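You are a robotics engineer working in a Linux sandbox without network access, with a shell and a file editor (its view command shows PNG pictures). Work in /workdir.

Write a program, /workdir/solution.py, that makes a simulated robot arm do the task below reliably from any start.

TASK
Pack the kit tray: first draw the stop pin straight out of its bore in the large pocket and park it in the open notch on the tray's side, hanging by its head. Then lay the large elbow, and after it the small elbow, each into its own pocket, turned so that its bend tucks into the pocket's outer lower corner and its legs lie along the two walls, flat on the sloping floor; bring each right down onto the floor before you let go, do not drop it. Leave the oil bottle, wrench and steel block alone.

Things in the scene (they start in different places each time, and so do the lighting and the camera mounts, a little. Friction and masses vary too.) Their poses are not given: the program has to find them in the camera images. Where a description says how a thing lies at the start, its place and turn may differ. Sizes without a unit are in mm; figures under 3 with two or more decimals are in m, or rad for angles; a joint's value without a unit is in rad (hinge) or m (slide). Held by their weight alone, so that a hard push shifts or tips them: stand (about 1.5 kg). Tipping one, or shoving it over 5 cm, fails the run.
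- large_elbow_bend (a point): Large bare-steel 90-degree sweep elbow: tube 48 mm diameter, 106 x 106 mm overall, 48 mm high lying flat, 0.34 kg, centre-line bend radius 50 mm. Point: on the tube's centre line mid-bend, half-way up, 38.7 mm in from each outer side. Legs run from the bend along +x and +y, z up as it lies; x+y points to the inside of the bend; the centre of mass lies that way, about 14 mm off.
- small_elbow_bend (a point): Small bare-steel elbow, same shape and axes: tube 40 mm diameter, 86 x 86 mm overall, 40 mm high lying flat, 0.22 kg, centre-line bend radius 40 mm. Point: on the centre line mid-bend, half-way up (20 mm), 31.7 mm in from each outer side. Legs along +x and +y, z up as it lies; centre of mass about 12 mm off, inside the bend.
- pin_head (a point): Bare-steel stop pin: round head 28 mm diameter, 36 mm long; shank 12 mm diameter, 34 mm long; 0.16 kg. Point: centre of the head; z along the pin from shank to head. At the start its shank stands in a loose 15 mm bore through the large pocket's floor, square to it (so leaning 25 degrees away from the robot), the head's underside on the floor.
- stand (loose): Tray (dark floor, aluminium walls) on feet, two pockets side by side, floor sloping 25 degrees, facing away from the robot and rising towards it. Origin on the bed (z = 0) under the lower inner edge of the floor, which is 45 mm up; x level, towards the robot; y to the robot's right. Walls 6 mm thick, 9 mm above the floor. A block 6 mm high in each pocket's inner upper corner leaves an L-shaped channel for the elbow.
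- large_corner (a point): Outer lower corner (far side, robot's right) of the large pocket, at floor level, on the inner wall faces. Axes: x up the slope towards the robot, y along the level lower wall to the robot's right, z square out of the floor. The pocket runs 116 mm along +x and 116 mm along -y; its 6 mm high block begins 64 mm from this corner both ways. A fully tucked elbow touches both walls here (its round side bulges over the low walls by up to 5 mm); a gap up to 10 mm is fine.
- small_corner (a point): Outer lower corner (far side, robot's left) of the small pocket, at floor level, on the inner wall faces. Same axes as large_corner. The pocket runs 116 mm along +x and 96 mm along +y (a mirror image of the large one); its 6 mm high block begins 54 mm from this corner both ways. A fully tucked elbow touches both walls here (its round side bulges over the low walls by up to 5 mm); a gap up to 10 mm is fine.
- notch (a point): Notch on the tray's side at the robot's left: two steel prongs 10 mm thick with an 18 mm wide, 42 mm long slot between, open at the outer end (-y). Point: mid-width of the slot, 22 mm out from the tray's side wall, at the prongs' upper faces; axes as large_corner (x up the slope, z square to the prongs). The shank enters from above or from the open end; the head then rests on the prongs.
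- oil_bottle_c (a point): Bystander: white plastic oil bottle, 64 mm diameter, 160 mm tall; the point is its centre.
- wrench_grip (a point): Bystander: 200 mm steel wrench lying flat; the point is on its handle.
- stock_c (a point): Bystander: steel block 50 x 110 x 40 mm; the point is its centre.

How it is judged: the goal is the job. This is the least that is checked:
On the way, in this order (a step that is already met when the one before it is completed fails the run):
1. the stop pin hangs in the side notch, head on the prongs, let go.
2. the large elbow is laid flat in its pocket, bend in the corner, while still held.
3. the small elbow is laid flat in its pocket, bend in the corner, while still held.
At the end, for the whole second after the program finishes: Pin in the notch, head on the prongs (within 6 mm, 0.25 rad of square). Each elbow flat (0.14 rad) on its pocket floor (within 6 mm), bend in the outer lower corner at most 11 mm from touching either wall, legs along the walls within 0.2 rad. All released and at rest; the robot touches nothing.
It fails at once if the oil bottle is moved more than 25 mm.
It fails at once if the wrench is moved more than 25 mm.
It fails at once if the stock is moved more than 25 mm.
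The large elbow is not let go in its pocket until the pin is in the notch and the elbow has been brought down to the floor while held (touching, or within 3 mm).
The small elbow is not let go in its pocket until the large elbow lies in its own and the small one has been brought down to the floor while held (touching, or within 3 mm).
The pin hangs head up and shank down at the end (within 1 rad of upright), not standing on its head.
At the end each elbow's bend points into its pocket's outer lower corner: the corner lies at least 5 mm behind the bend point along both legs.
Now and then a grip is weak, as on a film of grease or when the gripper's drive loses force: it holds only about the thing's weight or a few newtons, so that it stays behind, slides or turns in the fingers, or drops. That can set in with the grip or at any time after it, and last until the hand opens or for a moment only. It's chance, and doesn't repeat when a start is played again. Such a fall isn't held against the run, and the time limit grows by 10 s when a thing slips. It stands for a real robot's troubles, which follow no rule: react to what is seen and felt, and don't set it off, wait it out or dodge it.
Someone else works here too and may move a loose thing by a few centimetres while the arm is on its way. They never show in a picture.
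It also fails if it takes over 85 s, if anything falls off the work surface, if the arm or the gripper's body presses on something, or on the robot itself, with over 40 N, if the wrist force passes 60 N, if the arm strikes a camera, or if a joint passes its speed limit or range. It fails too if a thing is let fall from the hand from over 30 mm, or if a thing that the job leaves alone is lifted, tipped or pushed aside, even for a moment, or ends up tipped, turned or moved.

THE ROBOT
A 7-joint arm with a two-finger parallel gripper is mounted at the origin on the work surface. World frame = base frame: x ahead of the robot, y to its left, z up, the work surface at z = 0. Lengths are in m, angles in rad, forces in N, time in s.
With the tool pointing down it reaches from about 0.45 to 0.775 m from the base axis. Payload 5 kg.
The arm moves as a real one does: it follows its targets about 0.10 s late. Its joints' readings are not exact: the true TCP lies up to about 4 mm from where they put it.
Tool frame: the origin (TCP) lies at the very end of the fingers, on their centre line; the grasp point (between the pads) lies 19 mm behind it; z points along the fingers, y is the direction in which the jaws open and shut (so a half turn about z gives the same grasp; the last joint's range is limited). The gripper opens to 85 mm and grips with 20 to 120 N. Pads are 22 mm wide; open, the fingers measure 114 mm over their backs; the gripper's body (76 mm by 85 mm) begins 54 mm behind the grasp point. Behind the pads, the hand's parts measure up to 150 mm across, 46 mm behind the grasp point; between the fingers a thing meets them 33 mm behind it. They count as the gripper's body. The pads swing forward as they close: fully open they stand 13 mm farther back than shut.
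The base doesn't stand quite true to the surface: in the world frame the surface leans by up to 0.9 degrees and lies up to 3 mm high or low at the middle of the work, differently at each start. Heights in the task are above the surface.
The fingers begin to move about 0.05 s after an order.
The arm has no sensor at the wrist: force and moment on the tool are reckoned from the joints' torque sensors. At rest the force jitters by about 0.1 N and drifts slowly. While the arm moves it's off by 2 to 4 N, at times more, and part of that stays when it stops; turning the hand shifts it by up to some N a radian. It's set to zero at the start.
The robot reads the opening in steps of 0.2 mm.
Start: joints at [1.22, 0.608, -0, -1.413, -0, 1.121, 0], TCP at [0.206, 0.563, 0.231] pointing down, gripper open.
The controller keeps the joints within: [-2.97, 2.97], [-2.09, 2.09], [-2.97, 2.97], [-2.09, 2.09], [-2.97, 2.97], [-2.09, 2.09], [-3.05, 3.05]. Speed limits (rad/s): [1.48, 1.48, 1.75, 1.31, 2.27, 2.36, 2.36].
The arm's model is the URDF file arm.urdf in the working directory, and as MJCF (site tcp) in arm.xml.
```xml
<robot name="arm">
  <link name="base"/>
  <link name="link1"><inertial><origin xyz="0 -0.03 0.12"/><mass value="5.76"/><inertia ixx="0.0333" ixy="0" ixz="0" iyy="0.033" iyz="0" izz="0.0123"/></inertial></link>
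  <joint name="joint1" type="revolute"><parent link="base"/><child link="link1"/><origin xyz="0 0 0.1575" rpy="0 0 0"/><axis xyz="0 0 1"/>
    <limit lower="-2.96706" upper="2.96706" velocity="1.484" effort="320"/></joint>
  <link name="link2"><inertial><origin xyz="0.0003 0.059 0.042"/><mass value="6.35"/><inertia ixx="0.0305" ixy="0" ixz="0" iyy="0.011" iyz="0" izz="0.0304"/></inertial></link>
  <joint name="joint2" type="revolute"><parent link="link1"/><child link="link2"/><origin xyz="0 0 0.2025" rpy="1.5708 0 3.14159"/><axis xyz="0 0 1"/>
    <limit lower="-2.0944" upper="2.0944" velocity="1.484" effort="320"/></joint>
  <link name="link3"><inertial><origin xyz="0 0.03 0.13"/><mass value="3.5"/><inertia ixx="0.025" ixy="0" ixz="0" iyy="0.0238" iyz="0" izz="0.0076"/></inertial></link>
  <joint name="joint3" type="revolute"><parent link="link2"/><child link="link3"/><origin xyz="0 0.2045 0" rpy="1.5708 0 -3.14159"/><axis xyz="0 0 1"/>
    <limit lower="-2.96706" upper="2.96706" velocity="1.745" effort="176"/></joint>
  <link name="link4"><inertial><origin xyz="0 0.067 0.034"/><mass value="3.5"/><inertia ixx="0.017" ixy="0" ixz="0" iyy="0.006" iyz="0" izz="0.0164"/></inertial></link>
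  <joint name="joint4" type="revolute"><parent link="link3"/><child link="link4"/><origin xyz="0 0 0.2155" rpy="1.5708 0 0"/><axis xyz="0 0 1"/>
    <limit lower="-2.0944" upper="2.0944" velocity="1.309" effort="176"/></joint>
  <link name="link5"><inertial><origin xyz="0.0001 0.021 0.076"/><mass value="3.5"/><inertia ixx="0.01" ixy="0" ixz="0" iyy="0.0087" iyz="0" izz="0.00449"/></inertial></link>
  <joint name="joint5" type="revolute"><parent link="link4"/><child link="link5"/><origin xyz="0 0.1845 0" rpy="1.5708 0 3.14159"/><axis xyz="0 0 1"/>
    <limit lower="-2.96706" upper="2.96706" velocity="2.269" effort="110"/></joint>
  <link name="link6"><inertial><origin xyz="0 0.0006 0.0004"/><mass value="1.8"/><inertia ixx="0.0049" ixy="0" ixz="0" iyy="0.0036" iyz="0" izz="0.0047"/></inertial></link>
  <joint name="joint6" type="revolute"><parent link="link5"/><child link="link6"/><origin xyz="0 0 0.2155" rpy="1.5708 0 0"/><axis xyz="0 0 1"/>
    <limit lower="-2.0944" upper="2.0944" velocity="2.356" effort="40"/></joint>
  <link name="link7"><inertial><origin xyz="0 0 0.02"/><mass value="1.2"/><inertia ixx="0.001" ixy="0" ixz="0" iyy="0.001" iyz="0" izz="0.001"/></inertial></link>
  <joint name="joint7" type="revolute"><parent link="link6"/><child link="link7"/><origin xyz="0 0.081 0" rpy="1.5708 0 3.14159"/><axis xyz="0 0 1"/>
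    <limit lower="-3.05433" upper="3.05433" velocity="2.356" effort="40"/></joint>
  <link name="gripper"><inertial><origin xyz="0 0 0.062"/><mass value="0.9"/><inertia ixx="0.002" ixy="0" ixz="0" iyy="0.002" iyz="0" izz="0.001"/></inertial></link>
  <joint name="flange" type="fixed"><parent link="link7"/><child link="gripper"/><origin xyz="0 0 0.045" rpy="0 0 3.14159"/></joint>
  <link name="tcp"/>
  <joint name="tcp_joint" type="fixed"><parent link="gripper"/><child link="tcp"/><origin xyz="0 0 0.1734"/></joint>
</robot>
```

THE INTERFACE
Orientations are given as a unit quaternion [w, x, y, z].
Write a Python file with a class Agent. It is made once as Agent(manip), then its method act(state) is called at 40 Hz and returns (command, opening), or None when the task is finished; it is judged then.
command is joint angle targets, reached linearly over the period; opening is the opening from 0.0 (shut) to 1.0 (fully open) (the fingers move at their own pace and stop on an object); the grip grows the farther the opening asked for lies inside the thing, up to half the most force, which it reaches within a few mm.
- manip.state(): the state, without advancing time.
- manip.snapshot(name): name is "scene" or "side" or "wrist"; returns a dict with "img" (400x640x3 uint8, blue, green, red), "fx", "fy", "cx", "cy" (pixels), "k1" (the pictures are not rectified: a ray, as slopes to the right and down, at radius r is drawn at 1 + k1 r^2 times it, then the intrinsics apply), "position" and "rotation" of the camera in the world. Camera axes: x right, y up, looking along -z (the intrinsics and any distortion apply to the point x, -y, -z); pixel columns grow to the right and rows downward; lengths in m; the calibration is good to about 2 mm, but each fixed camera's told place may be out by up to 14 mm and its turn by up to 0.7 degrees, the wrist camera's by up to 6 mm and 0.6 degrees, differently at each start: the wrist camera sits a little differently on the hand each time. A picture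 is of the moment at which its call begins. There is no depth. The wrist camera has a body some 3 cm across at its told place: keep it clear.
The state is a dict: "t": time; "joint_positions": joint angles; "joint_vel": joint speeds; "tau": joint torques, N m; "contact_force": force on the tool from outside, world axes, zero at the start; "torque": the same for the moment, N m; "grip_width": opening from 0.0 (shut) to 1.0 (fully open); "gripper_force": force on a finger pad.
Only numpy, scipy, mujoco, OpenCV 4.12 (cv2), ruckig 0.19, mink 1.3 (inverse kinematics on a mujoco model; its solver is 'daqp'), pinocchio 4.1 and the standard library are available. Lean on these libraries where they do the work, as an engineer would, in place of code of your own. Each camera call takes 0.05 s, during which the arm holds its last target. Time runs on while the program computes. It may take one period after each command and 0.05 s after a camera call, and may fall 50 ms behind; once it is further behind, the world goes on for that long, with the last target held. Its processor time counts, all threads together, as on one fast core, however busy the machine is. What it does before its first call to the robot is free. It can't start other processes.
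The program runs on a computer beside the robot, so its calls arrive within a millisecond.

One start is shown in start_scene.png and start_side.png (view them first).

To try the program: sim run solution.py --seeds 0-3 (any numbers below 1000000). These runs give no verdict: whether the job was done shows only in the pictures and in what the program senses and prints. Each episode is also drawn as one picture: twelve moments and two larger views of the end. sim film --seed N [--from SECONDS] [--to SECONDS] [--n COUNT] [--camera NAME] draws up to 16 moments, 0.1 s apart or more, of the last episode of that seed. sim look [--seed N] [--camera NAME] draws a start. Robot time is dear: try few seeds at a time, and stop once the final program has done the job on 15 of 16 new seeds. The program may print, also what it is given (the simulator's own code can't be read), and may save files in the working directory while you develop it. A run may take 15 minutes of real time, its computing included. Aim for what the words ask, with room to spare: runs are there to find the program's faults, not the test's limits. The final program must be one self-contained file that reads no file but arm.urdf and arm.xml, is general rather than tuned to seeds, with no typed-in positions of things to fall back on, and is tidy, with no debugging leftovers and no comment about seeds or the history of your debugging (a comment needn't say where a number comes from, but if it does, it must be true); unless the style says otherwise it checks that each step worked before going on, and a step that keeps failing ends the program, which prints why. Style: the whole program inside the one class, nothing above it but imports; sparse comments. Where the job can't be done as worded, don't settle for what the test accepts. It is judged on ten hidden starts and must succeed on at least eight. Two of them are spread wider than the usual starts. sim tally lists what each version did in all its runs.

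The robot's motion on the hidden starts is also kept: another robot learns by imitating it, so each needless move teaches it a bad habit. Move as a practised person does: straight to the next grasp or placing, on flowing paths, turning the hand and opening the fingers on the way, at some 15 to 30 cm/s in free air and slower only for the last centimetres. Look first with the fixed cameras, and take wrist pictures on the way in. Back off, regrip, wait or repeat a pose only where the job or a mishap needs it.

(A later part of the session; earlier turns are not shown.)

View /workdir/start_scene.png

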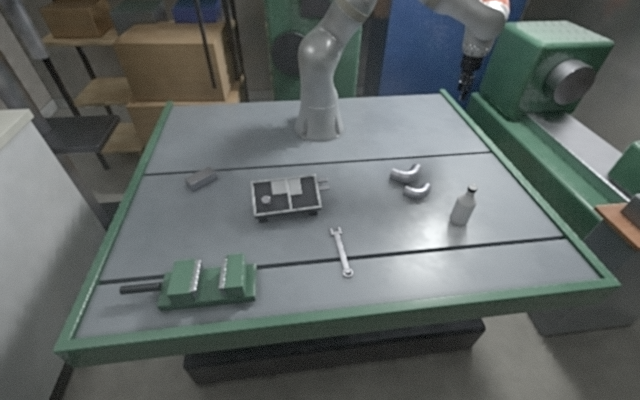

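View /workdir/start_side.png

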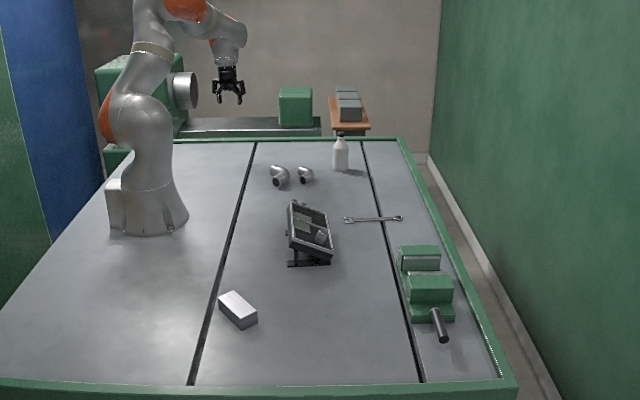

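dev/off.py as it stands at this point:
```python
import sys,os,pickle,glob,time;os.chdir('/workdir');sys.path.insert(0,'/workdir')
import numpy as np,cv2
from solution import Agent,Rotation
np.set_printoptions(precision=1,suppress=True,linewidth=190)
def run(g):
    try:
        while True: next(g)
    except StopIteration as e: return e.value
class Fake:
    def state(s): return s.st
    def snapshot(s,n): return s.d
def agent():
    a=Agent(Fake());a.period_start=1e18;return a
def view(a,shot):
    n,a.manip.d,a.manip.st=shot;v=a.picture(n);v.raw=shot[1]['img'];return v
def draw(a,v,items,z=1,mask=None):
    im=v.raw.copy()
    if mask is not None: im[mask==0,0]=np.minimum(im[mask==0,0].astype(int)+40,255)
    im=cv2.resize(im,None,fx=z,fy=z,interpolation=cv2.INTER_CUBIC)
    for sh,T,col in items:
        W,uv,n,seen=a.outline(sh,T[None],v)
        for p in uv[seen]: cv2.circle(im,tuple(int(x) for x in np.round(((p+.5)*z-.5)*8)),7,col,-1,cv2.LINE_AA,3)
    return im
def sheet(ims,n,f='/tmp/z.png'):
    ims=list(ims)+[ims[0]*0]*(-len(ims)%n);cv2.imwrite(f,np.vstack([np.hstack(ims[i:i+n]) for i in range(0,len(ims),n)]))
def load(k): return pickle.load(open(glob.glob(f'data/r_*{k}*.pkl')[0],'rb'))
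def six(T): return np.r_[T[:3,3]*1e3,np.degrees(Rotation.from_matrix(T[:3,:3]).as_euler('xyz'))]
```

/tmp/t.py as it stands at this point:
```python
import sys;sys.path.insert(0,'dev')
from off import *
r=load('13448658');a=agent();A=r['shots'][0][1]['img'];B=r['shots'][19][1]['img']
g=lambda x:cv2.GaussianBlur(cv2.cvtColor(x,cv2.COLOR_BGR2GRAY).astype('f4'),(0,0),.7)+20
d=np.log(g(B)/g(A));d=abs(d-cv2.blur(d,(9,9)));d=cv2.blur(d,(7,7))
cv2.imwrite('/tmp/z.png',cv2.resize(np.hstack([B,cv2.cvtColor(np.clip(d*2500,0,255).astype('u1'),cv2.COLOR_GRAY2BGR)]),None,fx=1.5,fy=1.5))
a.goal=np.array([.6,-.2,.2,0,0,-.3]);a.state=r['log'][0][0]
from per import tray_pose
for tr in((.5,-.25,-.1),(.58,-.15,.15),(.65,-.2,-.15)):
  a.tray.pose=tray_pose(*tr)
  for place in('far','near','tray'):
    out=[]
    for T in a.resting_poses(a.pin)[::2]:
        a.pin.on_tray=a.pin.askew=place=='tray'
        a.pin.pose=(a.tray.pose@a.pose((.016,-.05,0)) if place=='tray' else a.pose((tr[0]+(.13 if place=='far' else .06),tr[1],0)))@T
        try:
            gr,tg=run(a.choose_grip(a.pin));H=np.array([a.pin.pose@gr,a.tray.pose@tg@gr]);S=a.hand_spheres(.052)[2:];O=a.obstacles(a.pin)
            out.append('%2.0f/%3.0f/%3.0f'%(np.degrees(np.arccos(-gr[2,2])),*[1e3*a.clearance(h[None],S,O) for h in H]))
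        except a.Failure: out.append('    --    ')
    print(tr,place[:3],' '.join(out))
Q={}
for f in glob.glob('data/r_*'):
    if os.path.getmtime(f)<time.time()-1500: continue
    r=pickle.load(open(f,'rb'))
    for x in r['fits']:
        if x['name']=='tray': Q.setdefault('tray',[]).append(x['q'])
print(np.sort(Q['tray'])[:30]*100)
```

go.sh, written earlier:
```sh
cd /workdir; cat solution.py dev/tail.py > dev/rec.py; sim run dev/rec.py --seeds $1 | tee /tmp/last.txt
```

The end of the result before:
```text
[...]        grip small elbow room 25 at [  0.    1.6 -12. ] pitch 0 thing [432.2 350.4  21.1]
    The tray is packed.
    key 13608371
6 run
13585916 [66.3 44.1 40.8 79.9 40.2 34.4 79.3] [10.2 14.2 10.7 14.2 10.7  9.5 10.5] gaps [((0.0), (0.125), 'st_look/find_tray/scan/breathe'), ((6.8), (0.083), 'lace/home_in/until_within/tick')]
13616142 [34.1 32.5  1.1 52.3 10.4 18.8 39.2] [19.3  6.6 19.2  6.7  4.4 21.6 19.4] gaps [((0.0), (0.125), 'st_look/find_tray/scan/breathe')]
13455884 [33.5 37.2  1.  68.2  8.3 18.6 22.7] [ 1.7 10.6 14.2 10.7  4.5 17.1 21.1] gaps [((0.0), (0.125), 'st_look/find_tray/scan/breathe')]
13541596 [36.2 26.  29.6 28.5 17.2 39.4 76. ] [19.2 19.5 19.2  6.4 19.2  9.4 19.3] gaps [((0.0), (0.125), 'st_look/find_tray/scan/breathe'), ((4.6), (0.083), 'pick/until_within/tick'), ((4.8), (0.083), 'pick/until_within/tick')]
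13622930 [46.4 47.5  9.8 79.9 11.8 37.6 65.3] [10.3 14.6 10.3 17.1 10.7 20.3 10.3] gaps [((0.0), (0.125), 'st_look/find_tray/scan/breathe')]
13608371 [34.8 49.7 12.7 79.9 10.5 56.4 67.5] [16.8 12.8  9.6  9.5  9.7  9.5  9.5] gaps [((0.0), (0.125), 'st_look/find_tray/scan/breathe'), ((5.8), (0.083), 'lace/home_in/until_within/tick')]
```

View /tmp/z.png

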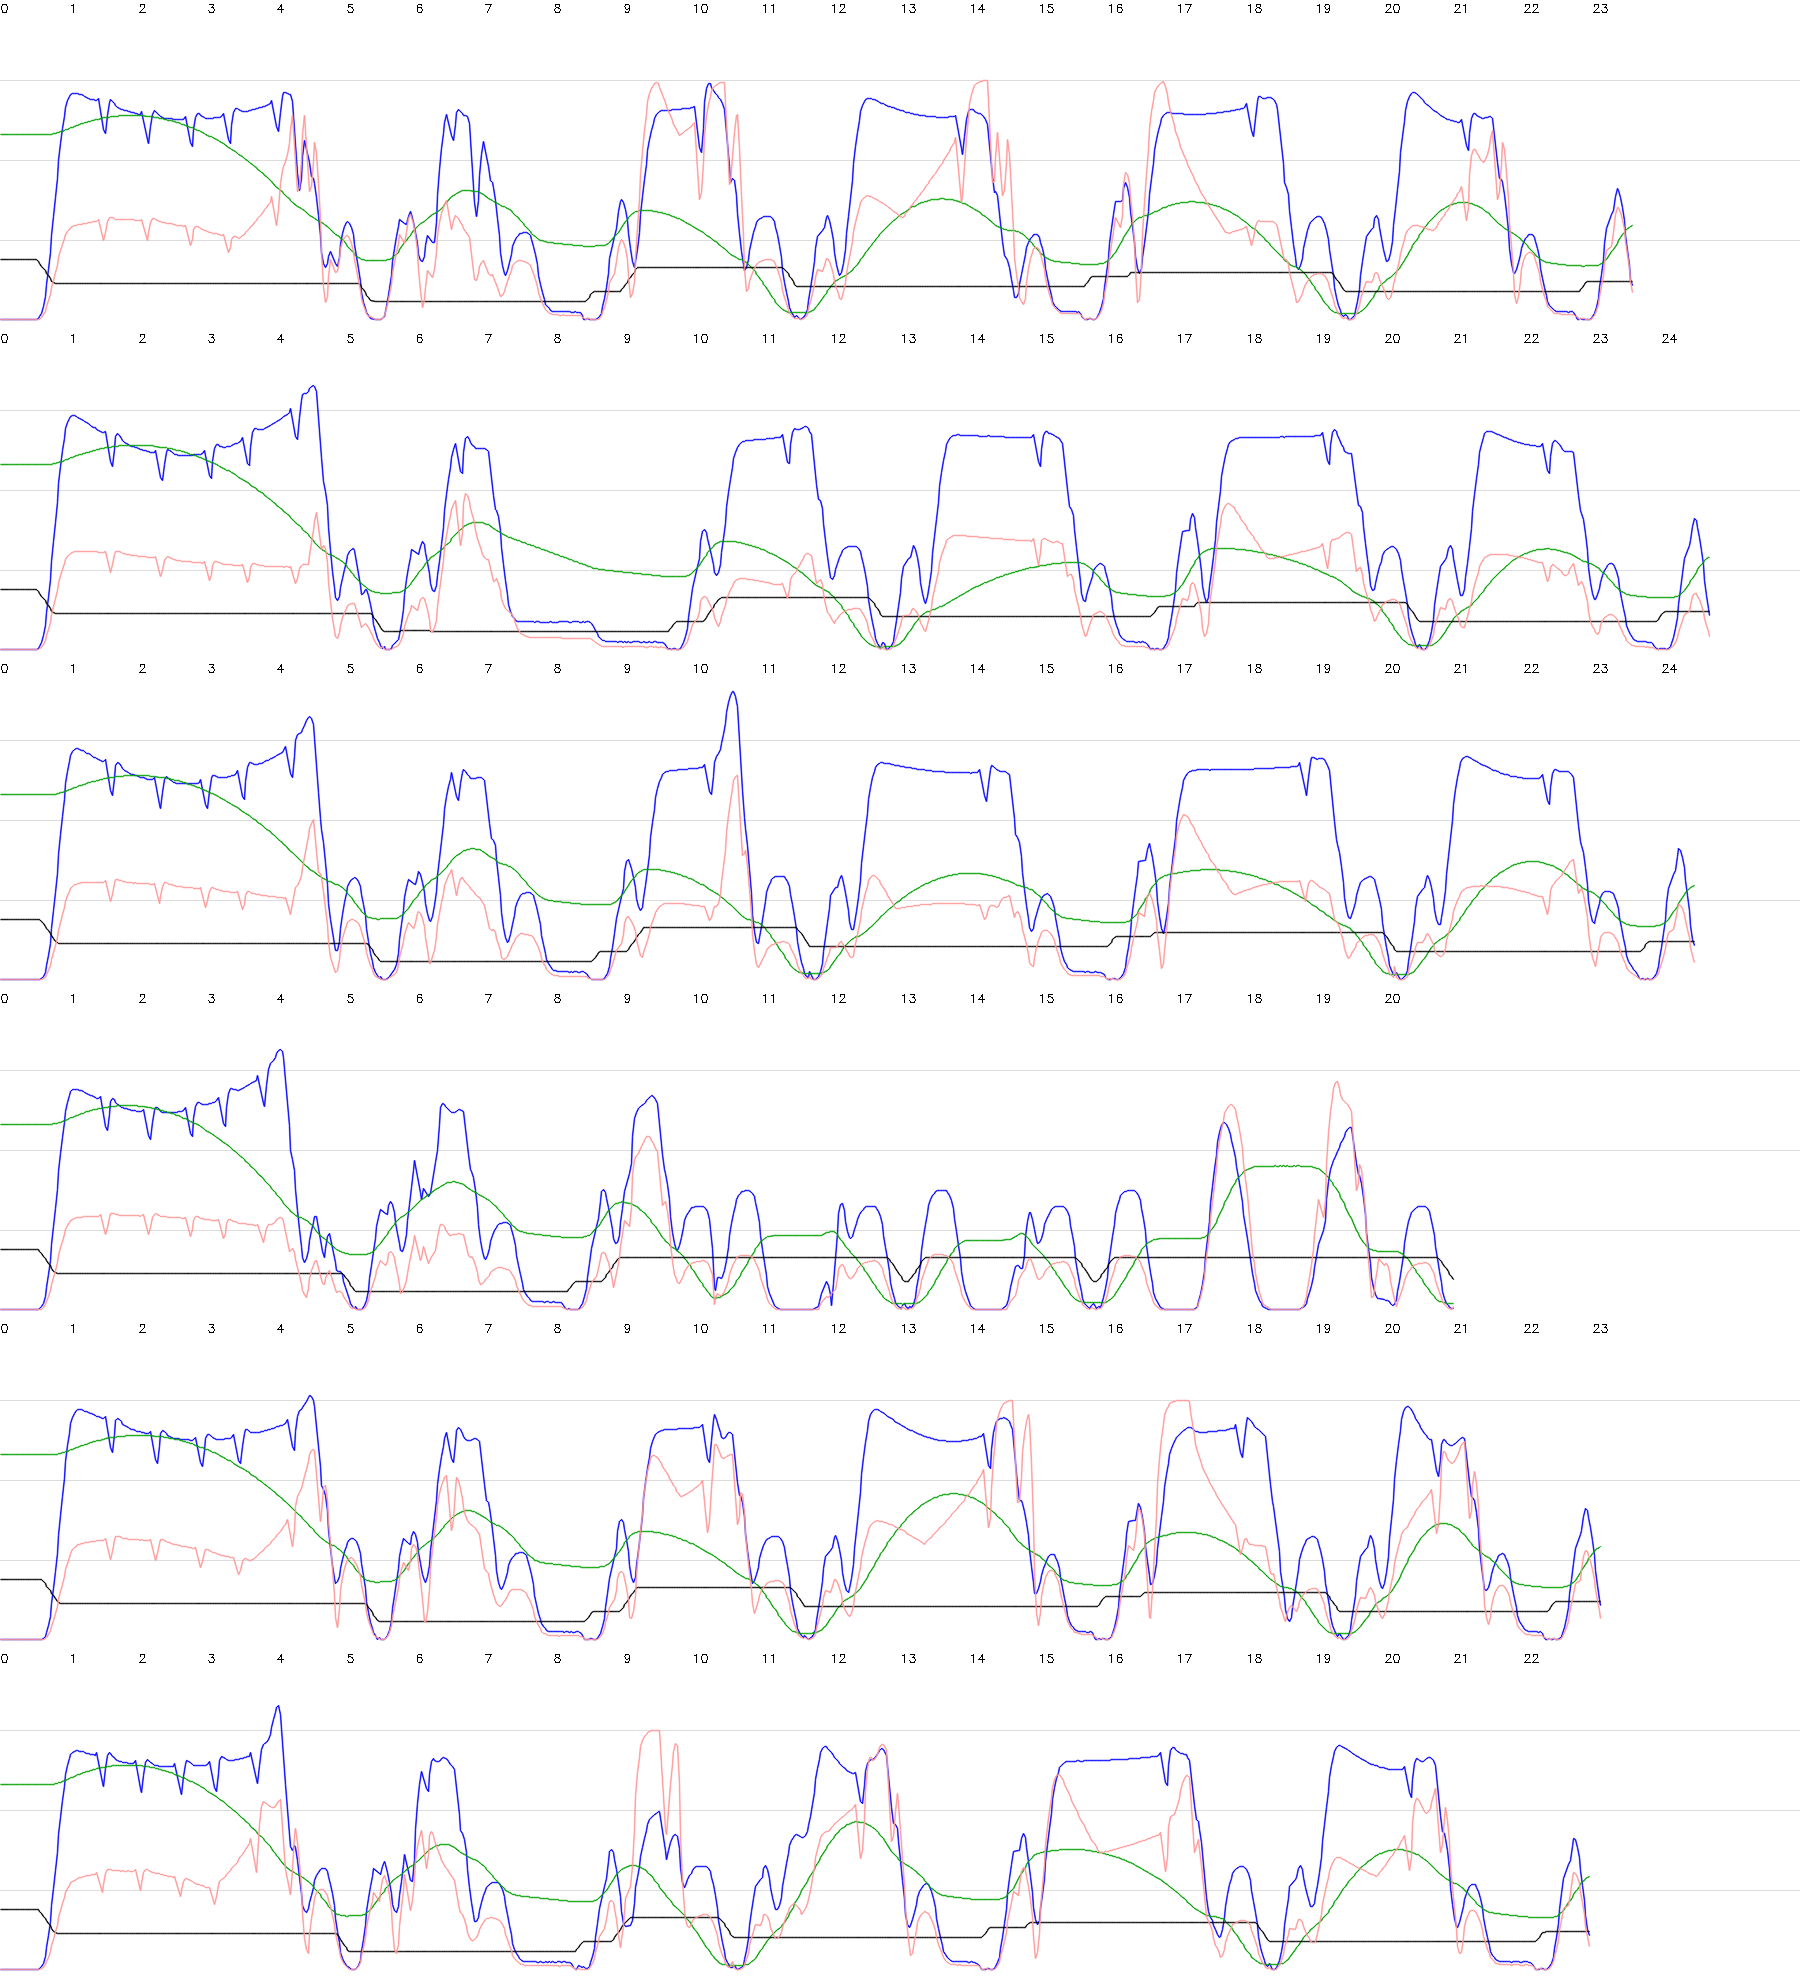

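```bash
cd /workdir; export OPENBLAS_NUM_THREADS=1; cat > /tmp/t.py <<'E'
import sys;sys.path.insert(0,'dev')
from off import *
r=load('13541596');a=agent();a.mount_fix=r['fix'];sh={t.name:t.shape for t in a.things};ims=[]
for i in (0,2,3,4,5,6,11,12,13):
    v=view(a,r['shots'][i]);it=[]
    for nm,col in(('large elbow',(0,0,255)),('small elbow',(0,255,0))):
        for near in((.53,.14),(.4,.2)):
            F=[f for f in r['fits'] if f['idx']==i and f['name']==nm and np.linalg.norm(f['T'][:2,3]-near)<.06]
            if F: f=max(F,key=lambda f:f['q']);it.append((sh[nm],f['T'],col));print(i,nm,'%.2f %.2f'%(f['q'],a.roundness(sh[nm],f['T'],v)),six(f['T']))
    ims.append(draw(a,v,it))
sheet(ims,3)
E
python /tmp/t.py
```

View /tmp/z.png

```text
2 large elbow 0.40 1.00 [539.4 142.2  23.7  -0.   -0.  148. ]
2 large elbow 0.36 0.42 [409.2 216.5  23.8  -0.    0.   18.2]
2 small elbow 0.36 1.00 [529.5 136.5  20.6  -0.    0.  153.1]
2 small elbow 0.27 0.45 [420.8 223.7  21.    0.1  -0.   19. ]
3 large elbow 0.34 1.00 [544.1 139.2  23.2   0.   -0.  146.7]
3 large elbow 0.30 0.68 [411.5 216.4  23.1   0.    0.   19.7]
3 small elbow 0.28 1.00 [538.  133.3  19.8   0.    0.  146.6]
3 small elbow 0.27 0.61 [427.5 220.4  20.1   0.   -0.   23.6]
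4 large elbow 0.24 1.00 [541.1 140.9  23.2   0.    0.  151.4]
4 large elbow 0.22 0.50 [344.9 222.9  24.1  -0.    0.   13. ]
4 small elbow 0.33 1.00 [534.3 128.7  19.   -0.    0.  153.4]
4 small elbow 0.26 0.95 [395.9 208.7  20.8  -0.    0.   24.7]
5 large elbow 0.28 1.00 [540.  143.5  22.7   0.    0.  147.9]
5 large elbow 0.28 0.69 [395.5 192.6  25.1   0.   -0.   36. ]
5 small elbow 0.33 1.00 [535.7 128.9  20.2  -0.    0.  153. ]
5 small elbow 0.28 0.72 [397.7 206.6  20.6  -0.   -0.   53.1]
12 large elbow 0.21 0.67 [541.6 142.   24.8   0.   -0.  146.5]
13 large elbow 0.20 1.00 [540.9 142.8  22.9   0.    0.  148.7]
```

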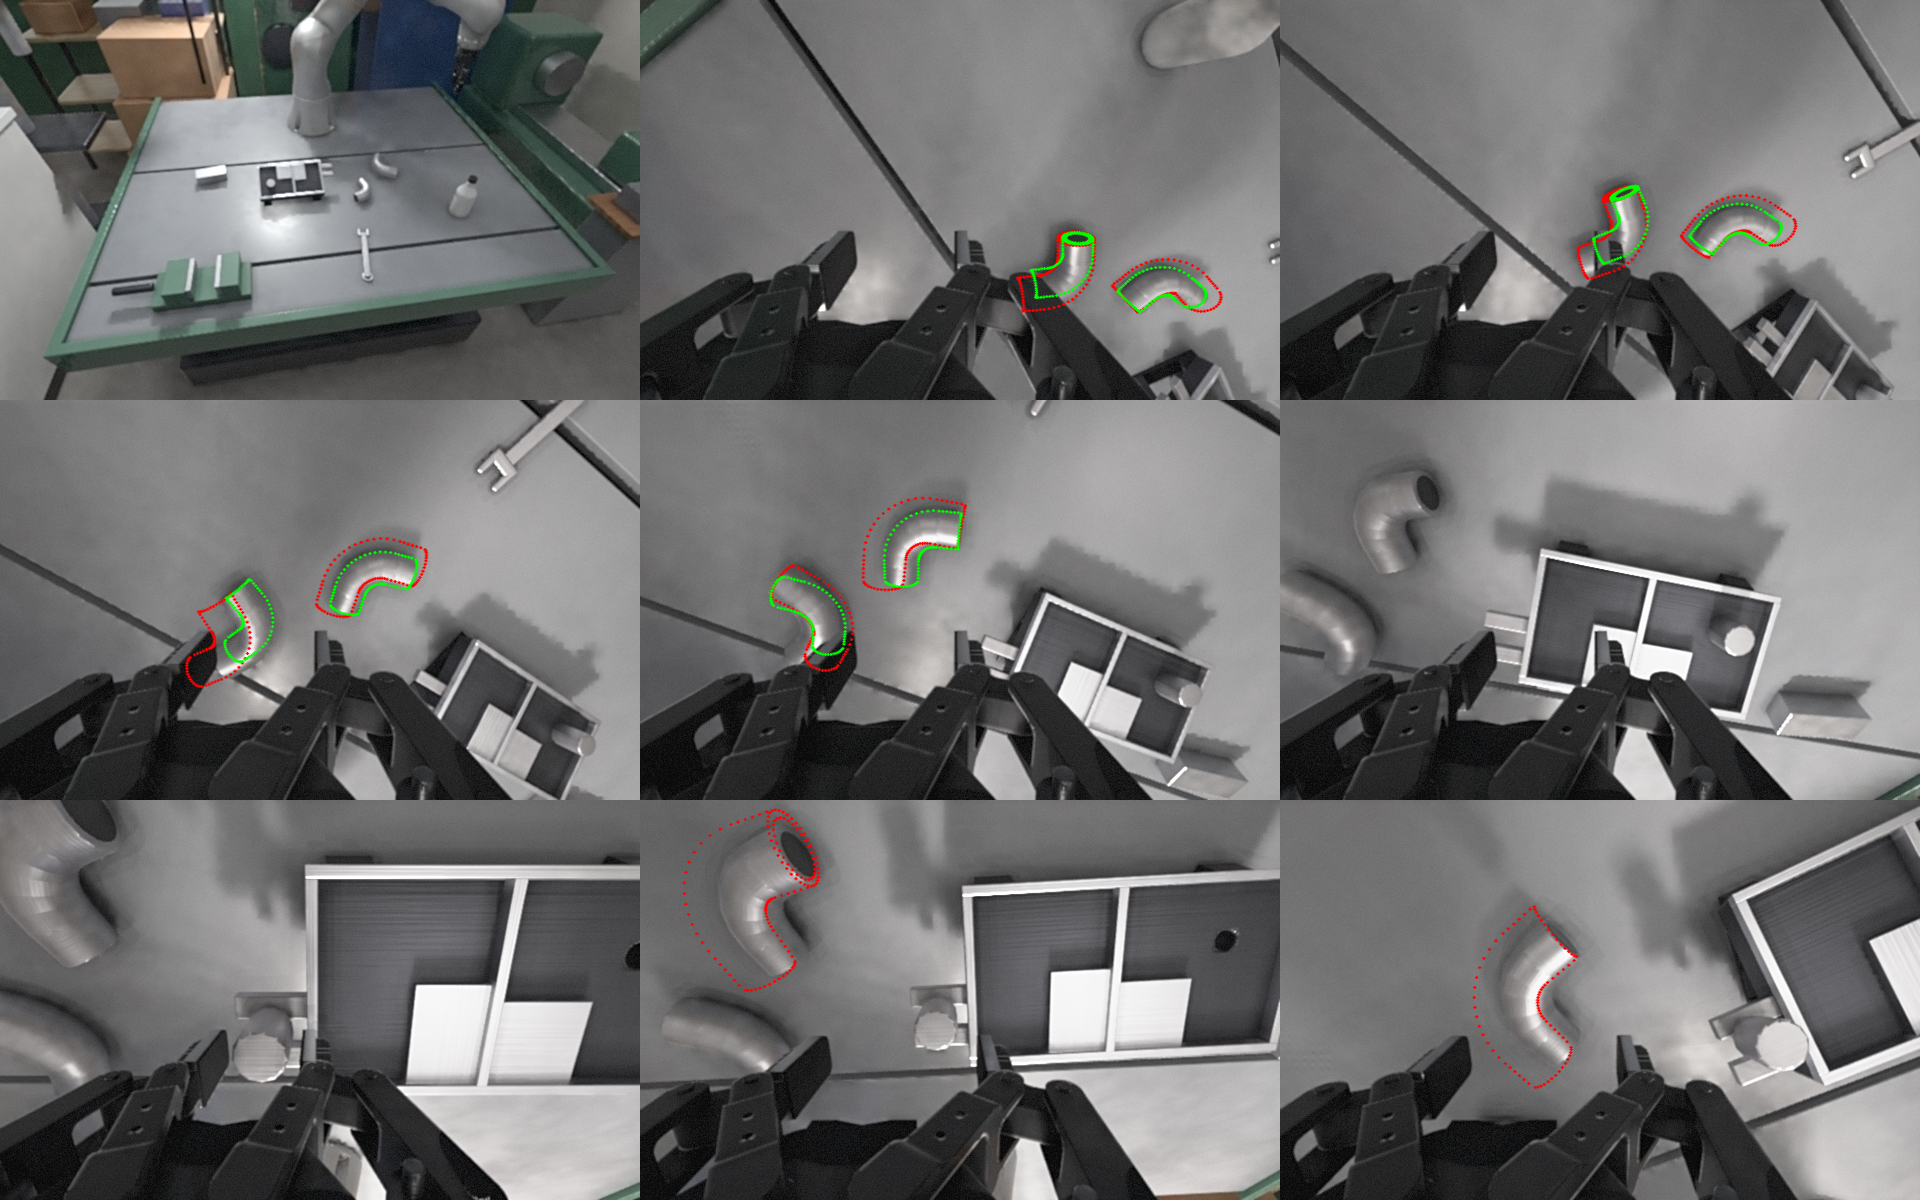

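```bash
cd /workdir && wc solution.py && sed -n 1,480p solution.py
```

```bash
cd /workdir && sed -n 481,1000p solution.py
```

```bash
cd /workdir && ls . dev data; cat dev/off.py dev/go.sh dev/tail.py dev/ed.py
```

```text
 1041  6226 54971 solution.py
import itertools
import time
from types import SimpleNamespace

import cv2
import mink
import mujoco
import numpy as np
import ruckig
from scipy.spatial.distance import cdist
from scipy.spatial.transform import Rotation


class Agent:
    """Packs the kit tray. The job is a generator in which each yield is one control period.

    Poses are 4x4 matrices. The tray's frame lies on its floor, mid-way along the lower wall, x up
    the slope. An elbow's frame lies at its bend point, y towards the inside of the bend.
    """

    PERIOD = 0.025
    JAWS = 0.085
    CRUISE = 0.27
    SLOPE = np.radians(25)
    BORE = (0.038, 0.070)
    FAINT = 0.012
    NOTCH = np.array([0.0855, -0.137, 0.0])
    WALL_GAP = 0.0025
    FINGER_ROOM = 0.024
    TRIES = 4
    UP = np.array([0.0, 0.0, 1.0])
    DOWN = np.diag([1.0, -1.0, -1.0, 1.0])
    SPEED_LIMITS = (1.48, 1.48, 1.75, 1.31, 2.27, 2.36, 2.36)

    class Mishap(Exception):
        """A step went wrong and may be tried again."""

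    class Failure(Exception):
        """The job cannot go on."""

    def __init__(self, manip):
        cv2.setNumThreads(1)
        self.manip = manip
        self.set_up_arm()
        self.tray = SimpleNamespace(name="tray", shape=self.tray_shape(0.006), pose=None)
        self.tray_sketch = self.tray_shape(0.016)
        self.pin = self.make_pin()
        self.large = self.make_elbow("large elbow", 0.024, 0.050, 0.106, side=1)
        self.small = self.make_elbow("small elbow", 0.020, 0.040, 0.086, side=-1)
        self.bottle = self.make_bottle()
        self.things = [self.pin, self.large, self.small, self.bottle]
        self.mount_fix = np.eye(4)
        self.held = self.in_hand = self.as_grasped = None
        self.surveyed = self.faltered = False
        self.opening = 1.0
        self.clock = 0.0
        self.strokes = []
        self.chore = iter(())
        self.job = self.pack()

    def act(self, state):
        self.state = state
        self.period_start = time.process_time()
        try:
            next(self.job)
        except StopIteration:
            return None
        except self.Failure as why:
            print(f"Stopped: {why}.")
            return None
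        self.clock += self.PERIOD
        self.servo()
        if not self.busy():
            next(self.chore, None)
        return self.arm.q.copy(), self.opening

    # ---- the job ----

    def pack(self):
        yield from self.first_look()
        while thing := next((t for t in (self.pin, self.large, self.small) if t.lost or not t.packed), None):
            if thing.pose is None:
                yield from self.chore
            try:
                if thing.lost:
                    yield from self.recover(thing)
                    continue
                if self.held is None:
                    yield from self.pick(thing)
                yield from self.place(thing)
            except self.Mishap as why:
                print(f"{self.state['t']:.1f} s, {thing.name}: {why}.")
                thing.mishaps += 1
                if thing.mishaps == self.TRIES:
                    raise self.Failure(f"the {thing.name} went wrong {self.TRIES} times")
                thing.lost = self.held is None
                yield from self.back_off(thing)
        while self.strokes:
            yield
        print("The tray is packed.")

    def first_look(self):
        self.arm.update(self.state["joint_positions"])
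        self.goal = self.coords(self.hand())
        self.first_scene = self.picture("scene")
        self.calibrate_wrist_camera()
        yield from self.find_tray(self.first_scene)
        yield from self.find_bottle(self.first_scene)
        self.find_pin_in_pocket(self.first_scene)

    def swing_in(self, hover):
        """Swings round the base to the tray, photographing the bed on the way."""
        ends = np.array([self.goal[:2], hover[:2]])
        middle = ends.mean(0)
        bow = np.zeros(6)
        bow[:2] = 0.55 * self.unit(middle) - middle
        bow[2] = 0.07
        bow[3:5] = -hover[3:5] / 3
        self.move(hover, bow=bow)
        length = self.remaining()
        views = []
        for share in (0.82, 0.66, 0.5, 0.36):
            yield from self.until_within(share * length)
            views.append((yield from self.glance()))
        self.chore = self.find_elbows(views)
        self.surveyed = True

    def pick(self, thing):
        def hover():
            return thing.pose @ thing.grip.pose @ self.pose((0, 0, -thing.standoff))

        def look(view):
            seen = yield from self.sight(thing, view)
            if self.grip_room(thing, thing.grip) < min(0.0, thing.grip.room - 0.004):
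                yield from self.choose_grip(thing)
                yield from self.travel(hover())
            return seen

        yield from self.choose_grip(thing)
        self.opening = (thing.width + self.FINGER_ROOM) / self.JAWS
        if self.surveyed:
            yield from self.travel(hover())
        else:
            yield from self.swing_in(self.coords(hover()))
        yield from self.home_in(hover, look)
        self.move(self.coords(thing.pose @ thing.grip.pose, self.goal[5]), speed=0.13)
        yield from self.until_within(0.002, force_limit=10)
        yield from self.grasp(thing)
        yield from self.lift(thing)

    def grasp(self, thing):
        self.opening = 0.0
        for _ in range(24):
            yield
            if self.state["gripper_force"] > 35:
                break
        if not -0.008 < self.width() - thing.width < 0.002:
            raise self.Mishap(f"the fingers closed to {1e3 * self.width():.0f} mm")
        self.held = thing
        self.in_hand = np.linalg.inv(self.hand()) @ thing.pose
        self.in_hand[1, 3] = np.linalg.inv(thing.grip.pose)[1, 3]  # the jaws centre it
        self.as_grasped, self.faltered = self.in_hand, False

    def lift(self, thing):
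        """Lifts square to what the thing rests on, and farther by as much as it slides in the fingers."""
        way_out = self.support(thing)[:, 2]
        self.shift(thing.lift * way_out, speed=0.14)
        yield from self.until_within(0.03)
        yield from self.sight_in_hand((yield from self.glance()))
        if self.slid() > 0.003:
            self.shift(self.slid() * way_out, speed=0.14)
        yield from self.until_within(0.012 if thing is self.pin else 0.02)

    def place(self, thing):
        def hand_goal(height):
            return self.tray.pose @ self.pose((0, 0, height)) @ thing.grip.seat @ np.linalg.inv(self.in_hand)

        def look(view):
            yield from self.sight_in_hand(view)
            return (yield from self.sight_tray(view))

        yield from self.travel(hand_goal(thing.lift))
        yield from self.home_in(lambda: hand_goal(thing.lift), look)
        yield from self.lower(thing, hand_goal(0))
        yield from self.let_go(thing)
        self.shift(-self.hand()[:3, 2] * thing.standoff, speed=0.18)
        yield from self.until_within(0.04)
        seen = yield from self.sight(thing, (yield from self.glance()))
        if not (seen and self.seated(thing, thing.pose)):
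            raise self.Mishap("it did not stay in its place")
        thing.packed = True
        yield from self.until_within(0.025)

    def lower(self, thing, seat):
        """Lowers the held thing square to the floor, creeping the last of the way until the floor is felt."""
        normal = self.tray.pose[:3, 2]
        margin = 0.010 if self.faltered else 0.005
        careful = thing is self.pin and (self.faltered or self.slid() > 0.004)
        self.move(self.coords(self.pose(margin * normal) @ seat, self.goal[5]), speed=0.035 if careful else 0.11)
        firm = self.state["gripper_force"] > 35
        pushes, creeping = [], False
        while self.strokes:
            yield from self.tick()
            if not creeping and self.remaining() < 0.003:
                self.shift(-(margin + 0.007 + self.slid()) * normal, speed=0.01)
                creeping = True
            height = (self.hand()[:3, 3] - seat[:3, 3]) @ normal
            if firm and self.state["gripper_force"] < 35 and height > 0.015:
                raise self.Mishap("the grip faltered")
            push = self.state["contact_force"] @ normal
            if pushes and push - np.median(pushes[-12:]) > (3 if height < margin + 0.002 else 6):
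                self.hold_still()
                if height > 0.018:
                    thing.grip.seat[0, 3] = thing.seat[0, 3] + 0.003 * (-1) ** thing.mishaps
                    raise self.Mishap("it met something above the floor")
                self.in_hand = np.linalg.inv(self.hand()) @ self.pose(-height * normal) @ self.hand() @ self.in_hand
                return
            pushes.append(push)
        raise self.Mishap("the floor was not felt")

    def let_go(self, thing):
        thing.pose, thing.on_tray, thing.askew = self.hand() @ self.in_hand, True, False
        self.held = None
        self.opening = min(1.0, (self.width() + 0.014) / self.JAWS)
        for _ in range(20):
            yield
            if self.width() > self.opening * self.JAWS - 0.004:
                break

    def seated(self, thing, pose):
        seen = np.linalg.inv(self.tray.pose) @ pose
        off = seen[:3, 3] - thing.seat[:3, 3]
        lean = np.arccos(min(1, seen[2, 2]))
        if thing is self.pin:
            return abs(off).max() < 0.0055 and lean < 0.2
        turn = np.arccos(min(1, seen[:3, 1] @ thing.seat[:3, 1]))
        gaps = off[:2] * np.sign(thing.seat[:2, 1]) + self.WALL_GAP
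        return -0.007 < gaps.min() and gaps.max() < 0.009 and abs(off[2]) < 0.004 and lean < 0.12 and turn < 0.17

    def slid(self):
        return np.linalg.norm(self.in_hand[:3, 3] - self.as_grasped[:3, 3])

    def home_in(self, hover, look):
        """Corrects the way to the hover pose by wrist pictures until they agree with it."""
        for distance in (0.15, 0.035, 0.012, 0.003, 0.003):
            yield from self.until_within(distance)
            seen = yield from look((yield from self.glance()))
            goal = self.coords(hover(), self.goal[5])
            correction = self.extent(goal - self.goal)
            self.move(goal)
            if seen and distance < 0.1 and correction < 0.008:
                yield from self.until_within(0.015)
                return
        raise self.Mishap("the pictures do not settle where to go")

    # ---- after a mishap ----

    def back_off(self, thing):
        self.brake()
        if self.held:
            way_out, centre = self.tray.pose[:3, 2], (self.tray.pose @ thing.seat)[:3, 3]
        else:
            way_out, centre = -self.hand()[:3, 2], thing.pose[:3, 3]
            self.opening = (thing.width + self.FINGER_ROOM) / self.JAWS
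        self.shift(np.clip(0.07 - (self.goal[:3] - centre) @ way_out, 0.01, 0.08) * way_out, speed=0.15)
        while self.strokes:
            yield

    def recover(self, thing):
        """Finds a lost thing: under the hand, or else where the scene has changed."""
        lost_at = thing.pose[:3, 3]
        view = yield from self.glance()
        if not (yield from self.search(thing, view, lost_at, 0.04)):
            for spot in self.changed_spots(thing, lost_at):
                yield from self.look_over(spot)
                if (yield from self.search(thing, (yield from self.glance()), spot, 0.09)):
                    break
            else:
                raise self.Failure(f"the {thing.name} cannot be found")
        thing.lost = False
        thing.packed = (thing.packed or thing is self.pin) and self.seated(thing, thing.pose)
        for other in self.things:
            if other is not thing and other.packed and np.linalg.norm(other.pose[:3, 3] - lost_at) < 0.12:
                if self.in_sight(other, view):
                    other.lost = not ((yield from self.sight(other, view)) and self.seated(other, other.pose))

    def in_sight(self, thing, view):
        pixels = self.project(view, self.carry(thing.pose, thing.shape.centres)).astype(np.float32)
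        return cv2.remap(self.masked(view, but=thing).mask, pixels[None], None, cv2.INTER_NEAREST).mean() > 0.8

    def look_over(self, spot):
        outward = self.unit(spot * (1, 1, 0))
        radius = np.clip(spot @ outward - 0.05, 0.47, 0.72)
        coords = np.r_[radius * outward + 0.18 * self.UP, 0, 0, np.arctan2(outward[1], outward[0])]
        yield from self.travel(self.hand_poses(coords[None])[0])
        yield from self.until_within(0.005)

    def resting_poses(self, thing):
        """The ways a thing can lie on a level face, about the face's origin."""
        lying = self.pose((0, 0, thing.radius), (0, -np.pi / 2 if thing is self.pin else 0, 0))
        return [self.pose(turn=(0, 0, yaw)) @ lying for yaw in np.arange(24) * np.pi / 12]

    def search(self, thing, view, spot, radius):
        """Looks for a thing near a spot, in each of the ways it may have come to rest."""
        yield from self.sight_tray(view)
        view = self.masked(view, but=thing)
        beside_tray, between_walls = self.masked(view, but=thing), self.masked(view, but=thing)
        self.mask_tray(beside_tray)
        edges = self.project(view, self.carry(self.tray.pose, self.tray_shape(0.001).points))
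        for u, v in edges.astype(int):
            cv2.circle(between_walls.mask, (u, v), 3, 0, -1)
        tray, lying = self.tray.pose, self.resting_poses(thing)
        bed = [self.pose((*(spot[:2] + offset), 0)) for offset in self.tiles((-0.12, 0.12), (-0.12, 0.12), 0.06)]
        floor = [tray @ self.pose((x, y, 0.003)) for x, y in self.tiles((0.03, 0.09), (-0.12, 0.12), 0.06)]
        ways = [(bed, lying, beside_tray, False, False), (floor, lying, between_walls, True, True)]
        if thing is self.pin:
            holes = [tray @ self.pose((*hole, 0)) for hole in (self.BORE, self.NOTCH[:2])]
            ways.append((holes, [self.pose((0, 0, 0.018))], between_walls, True, False))
        best, found = thing.convincing, None
        for places, turns, clear, on_tray, askew in ways:
            places = [place for place in places if np.linalg.norm(place[:2, 3] - spot[:2]) < radius + (0.15 if on_tray else 0.045)]
            span, step = (0.03, 0.16 * thing.radius) if turns is lying else (0.004, 0.001)

            def body(pose):
                return self.roundness(thing.shape, pose, view) if turns is lying else 1

            fits = yield from self.scan(thing.shape, clear, places, turns, span, step, keep=2)
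            for _, guess in sorted(fits[:16], key=lambda fit: -fit[0] * body(fit[1]))[:4]:
                trial = SimpleNamespace(**{**vars(thing), "pose": guess, "on_tray": on_tray, "askew": askew})
                trial.pose, quality = yield from self.fit_near(trial, clear, 0.006, 0.2)
                evidence = quality * body(trial.pose) * (0.9 if askew else 1)
                if evidence > best and self.supported(trial):
                    best, found = evidence, trial
        if found:
            thing.pose, thing.on_tray, thing.askew = found.pose, found.on_tray, found.askew
        return found is not None

    def supported(self, thing):
        x, y, _, _ = np.linalg.solve(self.tray.pose, thing.pose[:, 3])
        if thing.on_tray:
            return -0.015 < x < 0.13 and -0.16 < y < 0.12
        return not (-0.035 < x < 0.1 and abs(y) < 0.125)

    def changed_spots(self, thing, lost_at):
        """The spots where the scene picture shows something that the first one did not, the likeliest first."""
        view = self.masked(self.picture("scene"), but=thing)
        self.mask_tray(view)
        joints = np.vstack([self.arm.data.xpos, self.hand()[:3, 3]])
        links = np.linspace(joints[:-1], joints[1:], 6).reshape(-1, 3)
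        self.mask_spheres(view, np.c_[links, np.full(len(links), 0.09)])
        now, first = np.log(view.image[..., 0]), np.log(self.first_scene.image[..., 0])
        change, detail, old_detail = (cv2.blur(abs(image - cv2.blur(image, (9, 9))), (9, 9))
                                      for image in (now - first, now, first))
        new = view.mask * (change - np.maximum(old_detail - detail, 0))
        bed = self.tiles((0.3, 0.9), (-0.6, 0.6), 0.01)
        spots = np.c_[bed, np.full(len(bed), thing.radius)]
        scores = cv2.remap(new, self.project(view, spots[None]).astype(np.float32), None, cv2.INTER_LINEAR)[0]
        scores = scores * np.exp(-np.linalg.norm(spots - lost_at, axis=1) / 0.5)
        ranked = [(scores[i], self.pose(spots[i])) for i in np.argsort(-scores)[:300]]
        spots = [pose[:3, 3] for _, pose in self.distinct(ranked, 0.1)[:3]]
        return [spots[0], lost_at, self.carry(self.tray.pose, np.array([[0.03, 0, 0]]))[0], *spots[1:]]

    # ---- choosing grips and ways ----

    def grip_options(self, thing):
        """Yields (penalty, the tool's pose in the thing's frame, the thing's pose in the tray)."""
        flips = [self.pose(turn=(0, 0, flip)) @ self.DOWN for flip in (0, np.pi)]
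        if thing is self.pin and not self.upright(thing):
            # The hand leans over the head, so that it can stand the pin up.
            for flip, pitch, spin in itertools.product(flips, (0.7, 0.95, 1.2, 1.45), (0, -0.5, 0.5, -1, -1.5)):
                lowest = 0.011 if thing.on_tray else 0.004
                tip = (lowest + 0.011 * np.cos(pitch) - thing.radius, 0, 0)
                seat = thing.seat @ self.pose(turn=(0, 0, spin))
                yield 2 * pitch + abs(spin), self.pose(tip, (0, pitch, 0)) @ flip, seat
            return
        for (penalty, hold), flip, pitch in itertools.product(thing.holds, flips, (0, 0.15, -0.15, 0.3, -0.3, 0.45, -0.45)):
            depth = thing.depth - 0.008 * abs(pitch) - 0.003 * thing.askew
            grip = hold @ self.pose(turn=(0, pitch, 0)) @ flip @ self.pose((0, 0, depth))
            yield penalty + 5 * abs(pitch), grip, thing.seat.copy()

    def upright(self, thing):
        return thing is self.pin and thing.on_tray and not thing.askew

    def support(self, thing):
        return self.tray.pose[:3, :3] if thing.on_tray else np.eye(3)

    def choose_grip(self, thing):
        """Of the grips that are clear and within reach at both ends, takes the one with the least turning."""
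        grips = []
        for penalty, pose, seat in self.grip_options(thing):
            hands = [thing.pose @ pose, self.tray.pose @ seat @ pose]
            yaws = [self.goal[5]] + [self.coords(hand)[5] for hand in hands]
            cost = penalty + abs(np.diff(yaws)).sum()
            hands += [hands[0] @ self.pose((0, 0, -thing.standoff)), self.pose(thing.lift * self.tray.pose[:3, 2]) @ hands[1]]
            grips.append(SimpleNamespace(pose=pose, seat=seat, hands=hands, cost=cost))
        best = None
        for grip in sorted(grips, key=lambda grip: grip.cost):
            if best and grip.cost > best.cost:
                break
            yield from self.breathe()
            grip.room = self.grip_room(thing, grip)
            grip.cost += 400 * max(0, 0.01 - grip.room)
            if grip.room > -0.005 and (not best or grip.cost < best.cost) and all(map(self.reachable, grip.hands[::-1])):
                best = grip
        if not best:
            raise self.Failure(f"the {thing.name} lies where the hand cannot get at it")
        thing.grip = best

    def grip_room(self, thing, grip):
        approach = [thing.pose @ grip.pose @ self.pose((0, 0, -back)) for back in np.linspace(0, thing.standoff, 4)]
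        hands = np.array(approach + [self.tray.pose @ grip.seat @ grip.pose])
        return self.clearance(hands, self.hand_spheres(thing.width + self.FINGER_ROOM)[2:], self.obstacles(but=thing))

    def travel(self, hand):
        """Starts along the shortest arch that clears everything."""
        end = self.coords(hand)
        spheres = self.hand_spheres(self.opening * self.JAWS if self.held is None else self.width())
        if self.held:
            spheres = np.vstack([spheres, self.carry_spheres(self.in_hand, self.held.spheres)])
        obstacles = self.obstacles(but=self.held)
        share = np.linspace(0, 1, 21)[:, None]
        up = np.eye(6)[2]
        ends = self.clearance(self.hand_poses(np.array([self.goal, end])), spheres, obstacles)
        best = None
        for rise, bow in itertools.product((0, 0.03, 0.06, 0.1), (0.015, 0.03, 0.045, 0.065, 0.1)):
            start = self.goal + rise * up
            way = start + share * (end - start) + 4 * share * (1 - share) * bow * up
            room = self.clearance(self.hand_poses(way[1:-1]), spheres, obstacles)
            cost = rise + np.linalg.norm(np.diff(way[:, :3], axis=0), axis=1).sum()
            cost += 30 * max(0, min(0.015, 0.8 * ends) - room)
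            if best is None or cost < best[0]:
                best = cost, rise, bow
            yield from self.breathe()
        _, rise, bow = best
        if rise:
            self.shift(rise * up[:3])
            yield from self.until_within(0.03)
        self.move(end, bow=bow * up)

    def hand_spheres(self, width):
        finger = [(0, side * (width / 2 + out), z, radius) for out, z, radius in
                  ((0.004, -0.012, 0.009), (0.008, -0.038, 0.012)) for side in (-1, 1)]
        links = [(0, side * (0.035 + width / 4), -0.072, 0.02) for side in (-1, 1)]
        body = [(0, 0, -0.11, 0.045), (0, 0, -0.18, 0.05), (0, 0, -0.28, 0.08), (0.072, 0.023, -0.142, 0.024)]
        return np.array(finger + links + body)

    def obstacles(self, but):
        rim = self.tray_sketch.points - (0, 0, 0.004)
        spheres = [self.carry_spheres(self.tray.pose, np.c_[rim, np.full(len(rim), 0.004)])]
        spheres += [self.carry_spheres(thing.pose, thing.spheres + (0, 0, 0, thing.berth))
                    for thing in self.things if thing is not but and thing.pose is not None]
        return np.vstack(spheres)

    def clearance(self, hands, spheres, obstacles):
        centres = self.carry(hands, spheres[:, :3]).reshape(-1, 3)
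        nearest = (cdist(centres, obstacles[:, :3]) - obstacles[:, 3]).min(1)
        return (np.minimum(nearest, centres[:, 2]) - np.tile(spheres[:, 3], len(hands))).min()

    # ---- motion: overlapping jerk-limited strokes in (x, y, z, tilt x, tilt y, yaw) ----

    def set_up_arm(self):
        model = mujoco.MjModel.from_xml_path("arm.xml")
        model.jnt_range *= 0.985
        model.jnt_range[3, 1] = -0.25  # never stretch the arm straight
        self.arm, self.probe = mink.Configuration(model), mink.Configuration(model)
        self.tool_task = mink.FrameTask("tcp", "site", 1.0, 0.3, lm_damping=0.05)
        self.posture_task = mink.PostureTask(model, [0, 0, 0.02, 0, 0, 0, 0])
        self.posture_task.set_target(np.zeros(7))
        speeds = {f"joint{i + 1}": 0.8 * limit for i, limit in enumerate(self.SPEED_LIMITS)}
        self.limits = [mink.ConfigurationLimit(model), mink.VelocityLimit(model, speeds)]

    def step_towards(self, configuration, hand, dt):
        self.tool_task.set_target(mink.SE3.from_matrix(hand))
        tasks = [self.tool_task, self.posture_task]
        velocity = mink.solve_ik(configuration, tasks, dt, "daqp", 1e-6, limits=self.limits)
        configuration.integrate_inplace(velocity, dt)

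    def reachable(self, hand):
        bearing = np.arctan2(hand[1, 3], hand[0, 3])
        roll = np.clip(bearing - self.coords(hand)[5], -2.9, 2.9)
```

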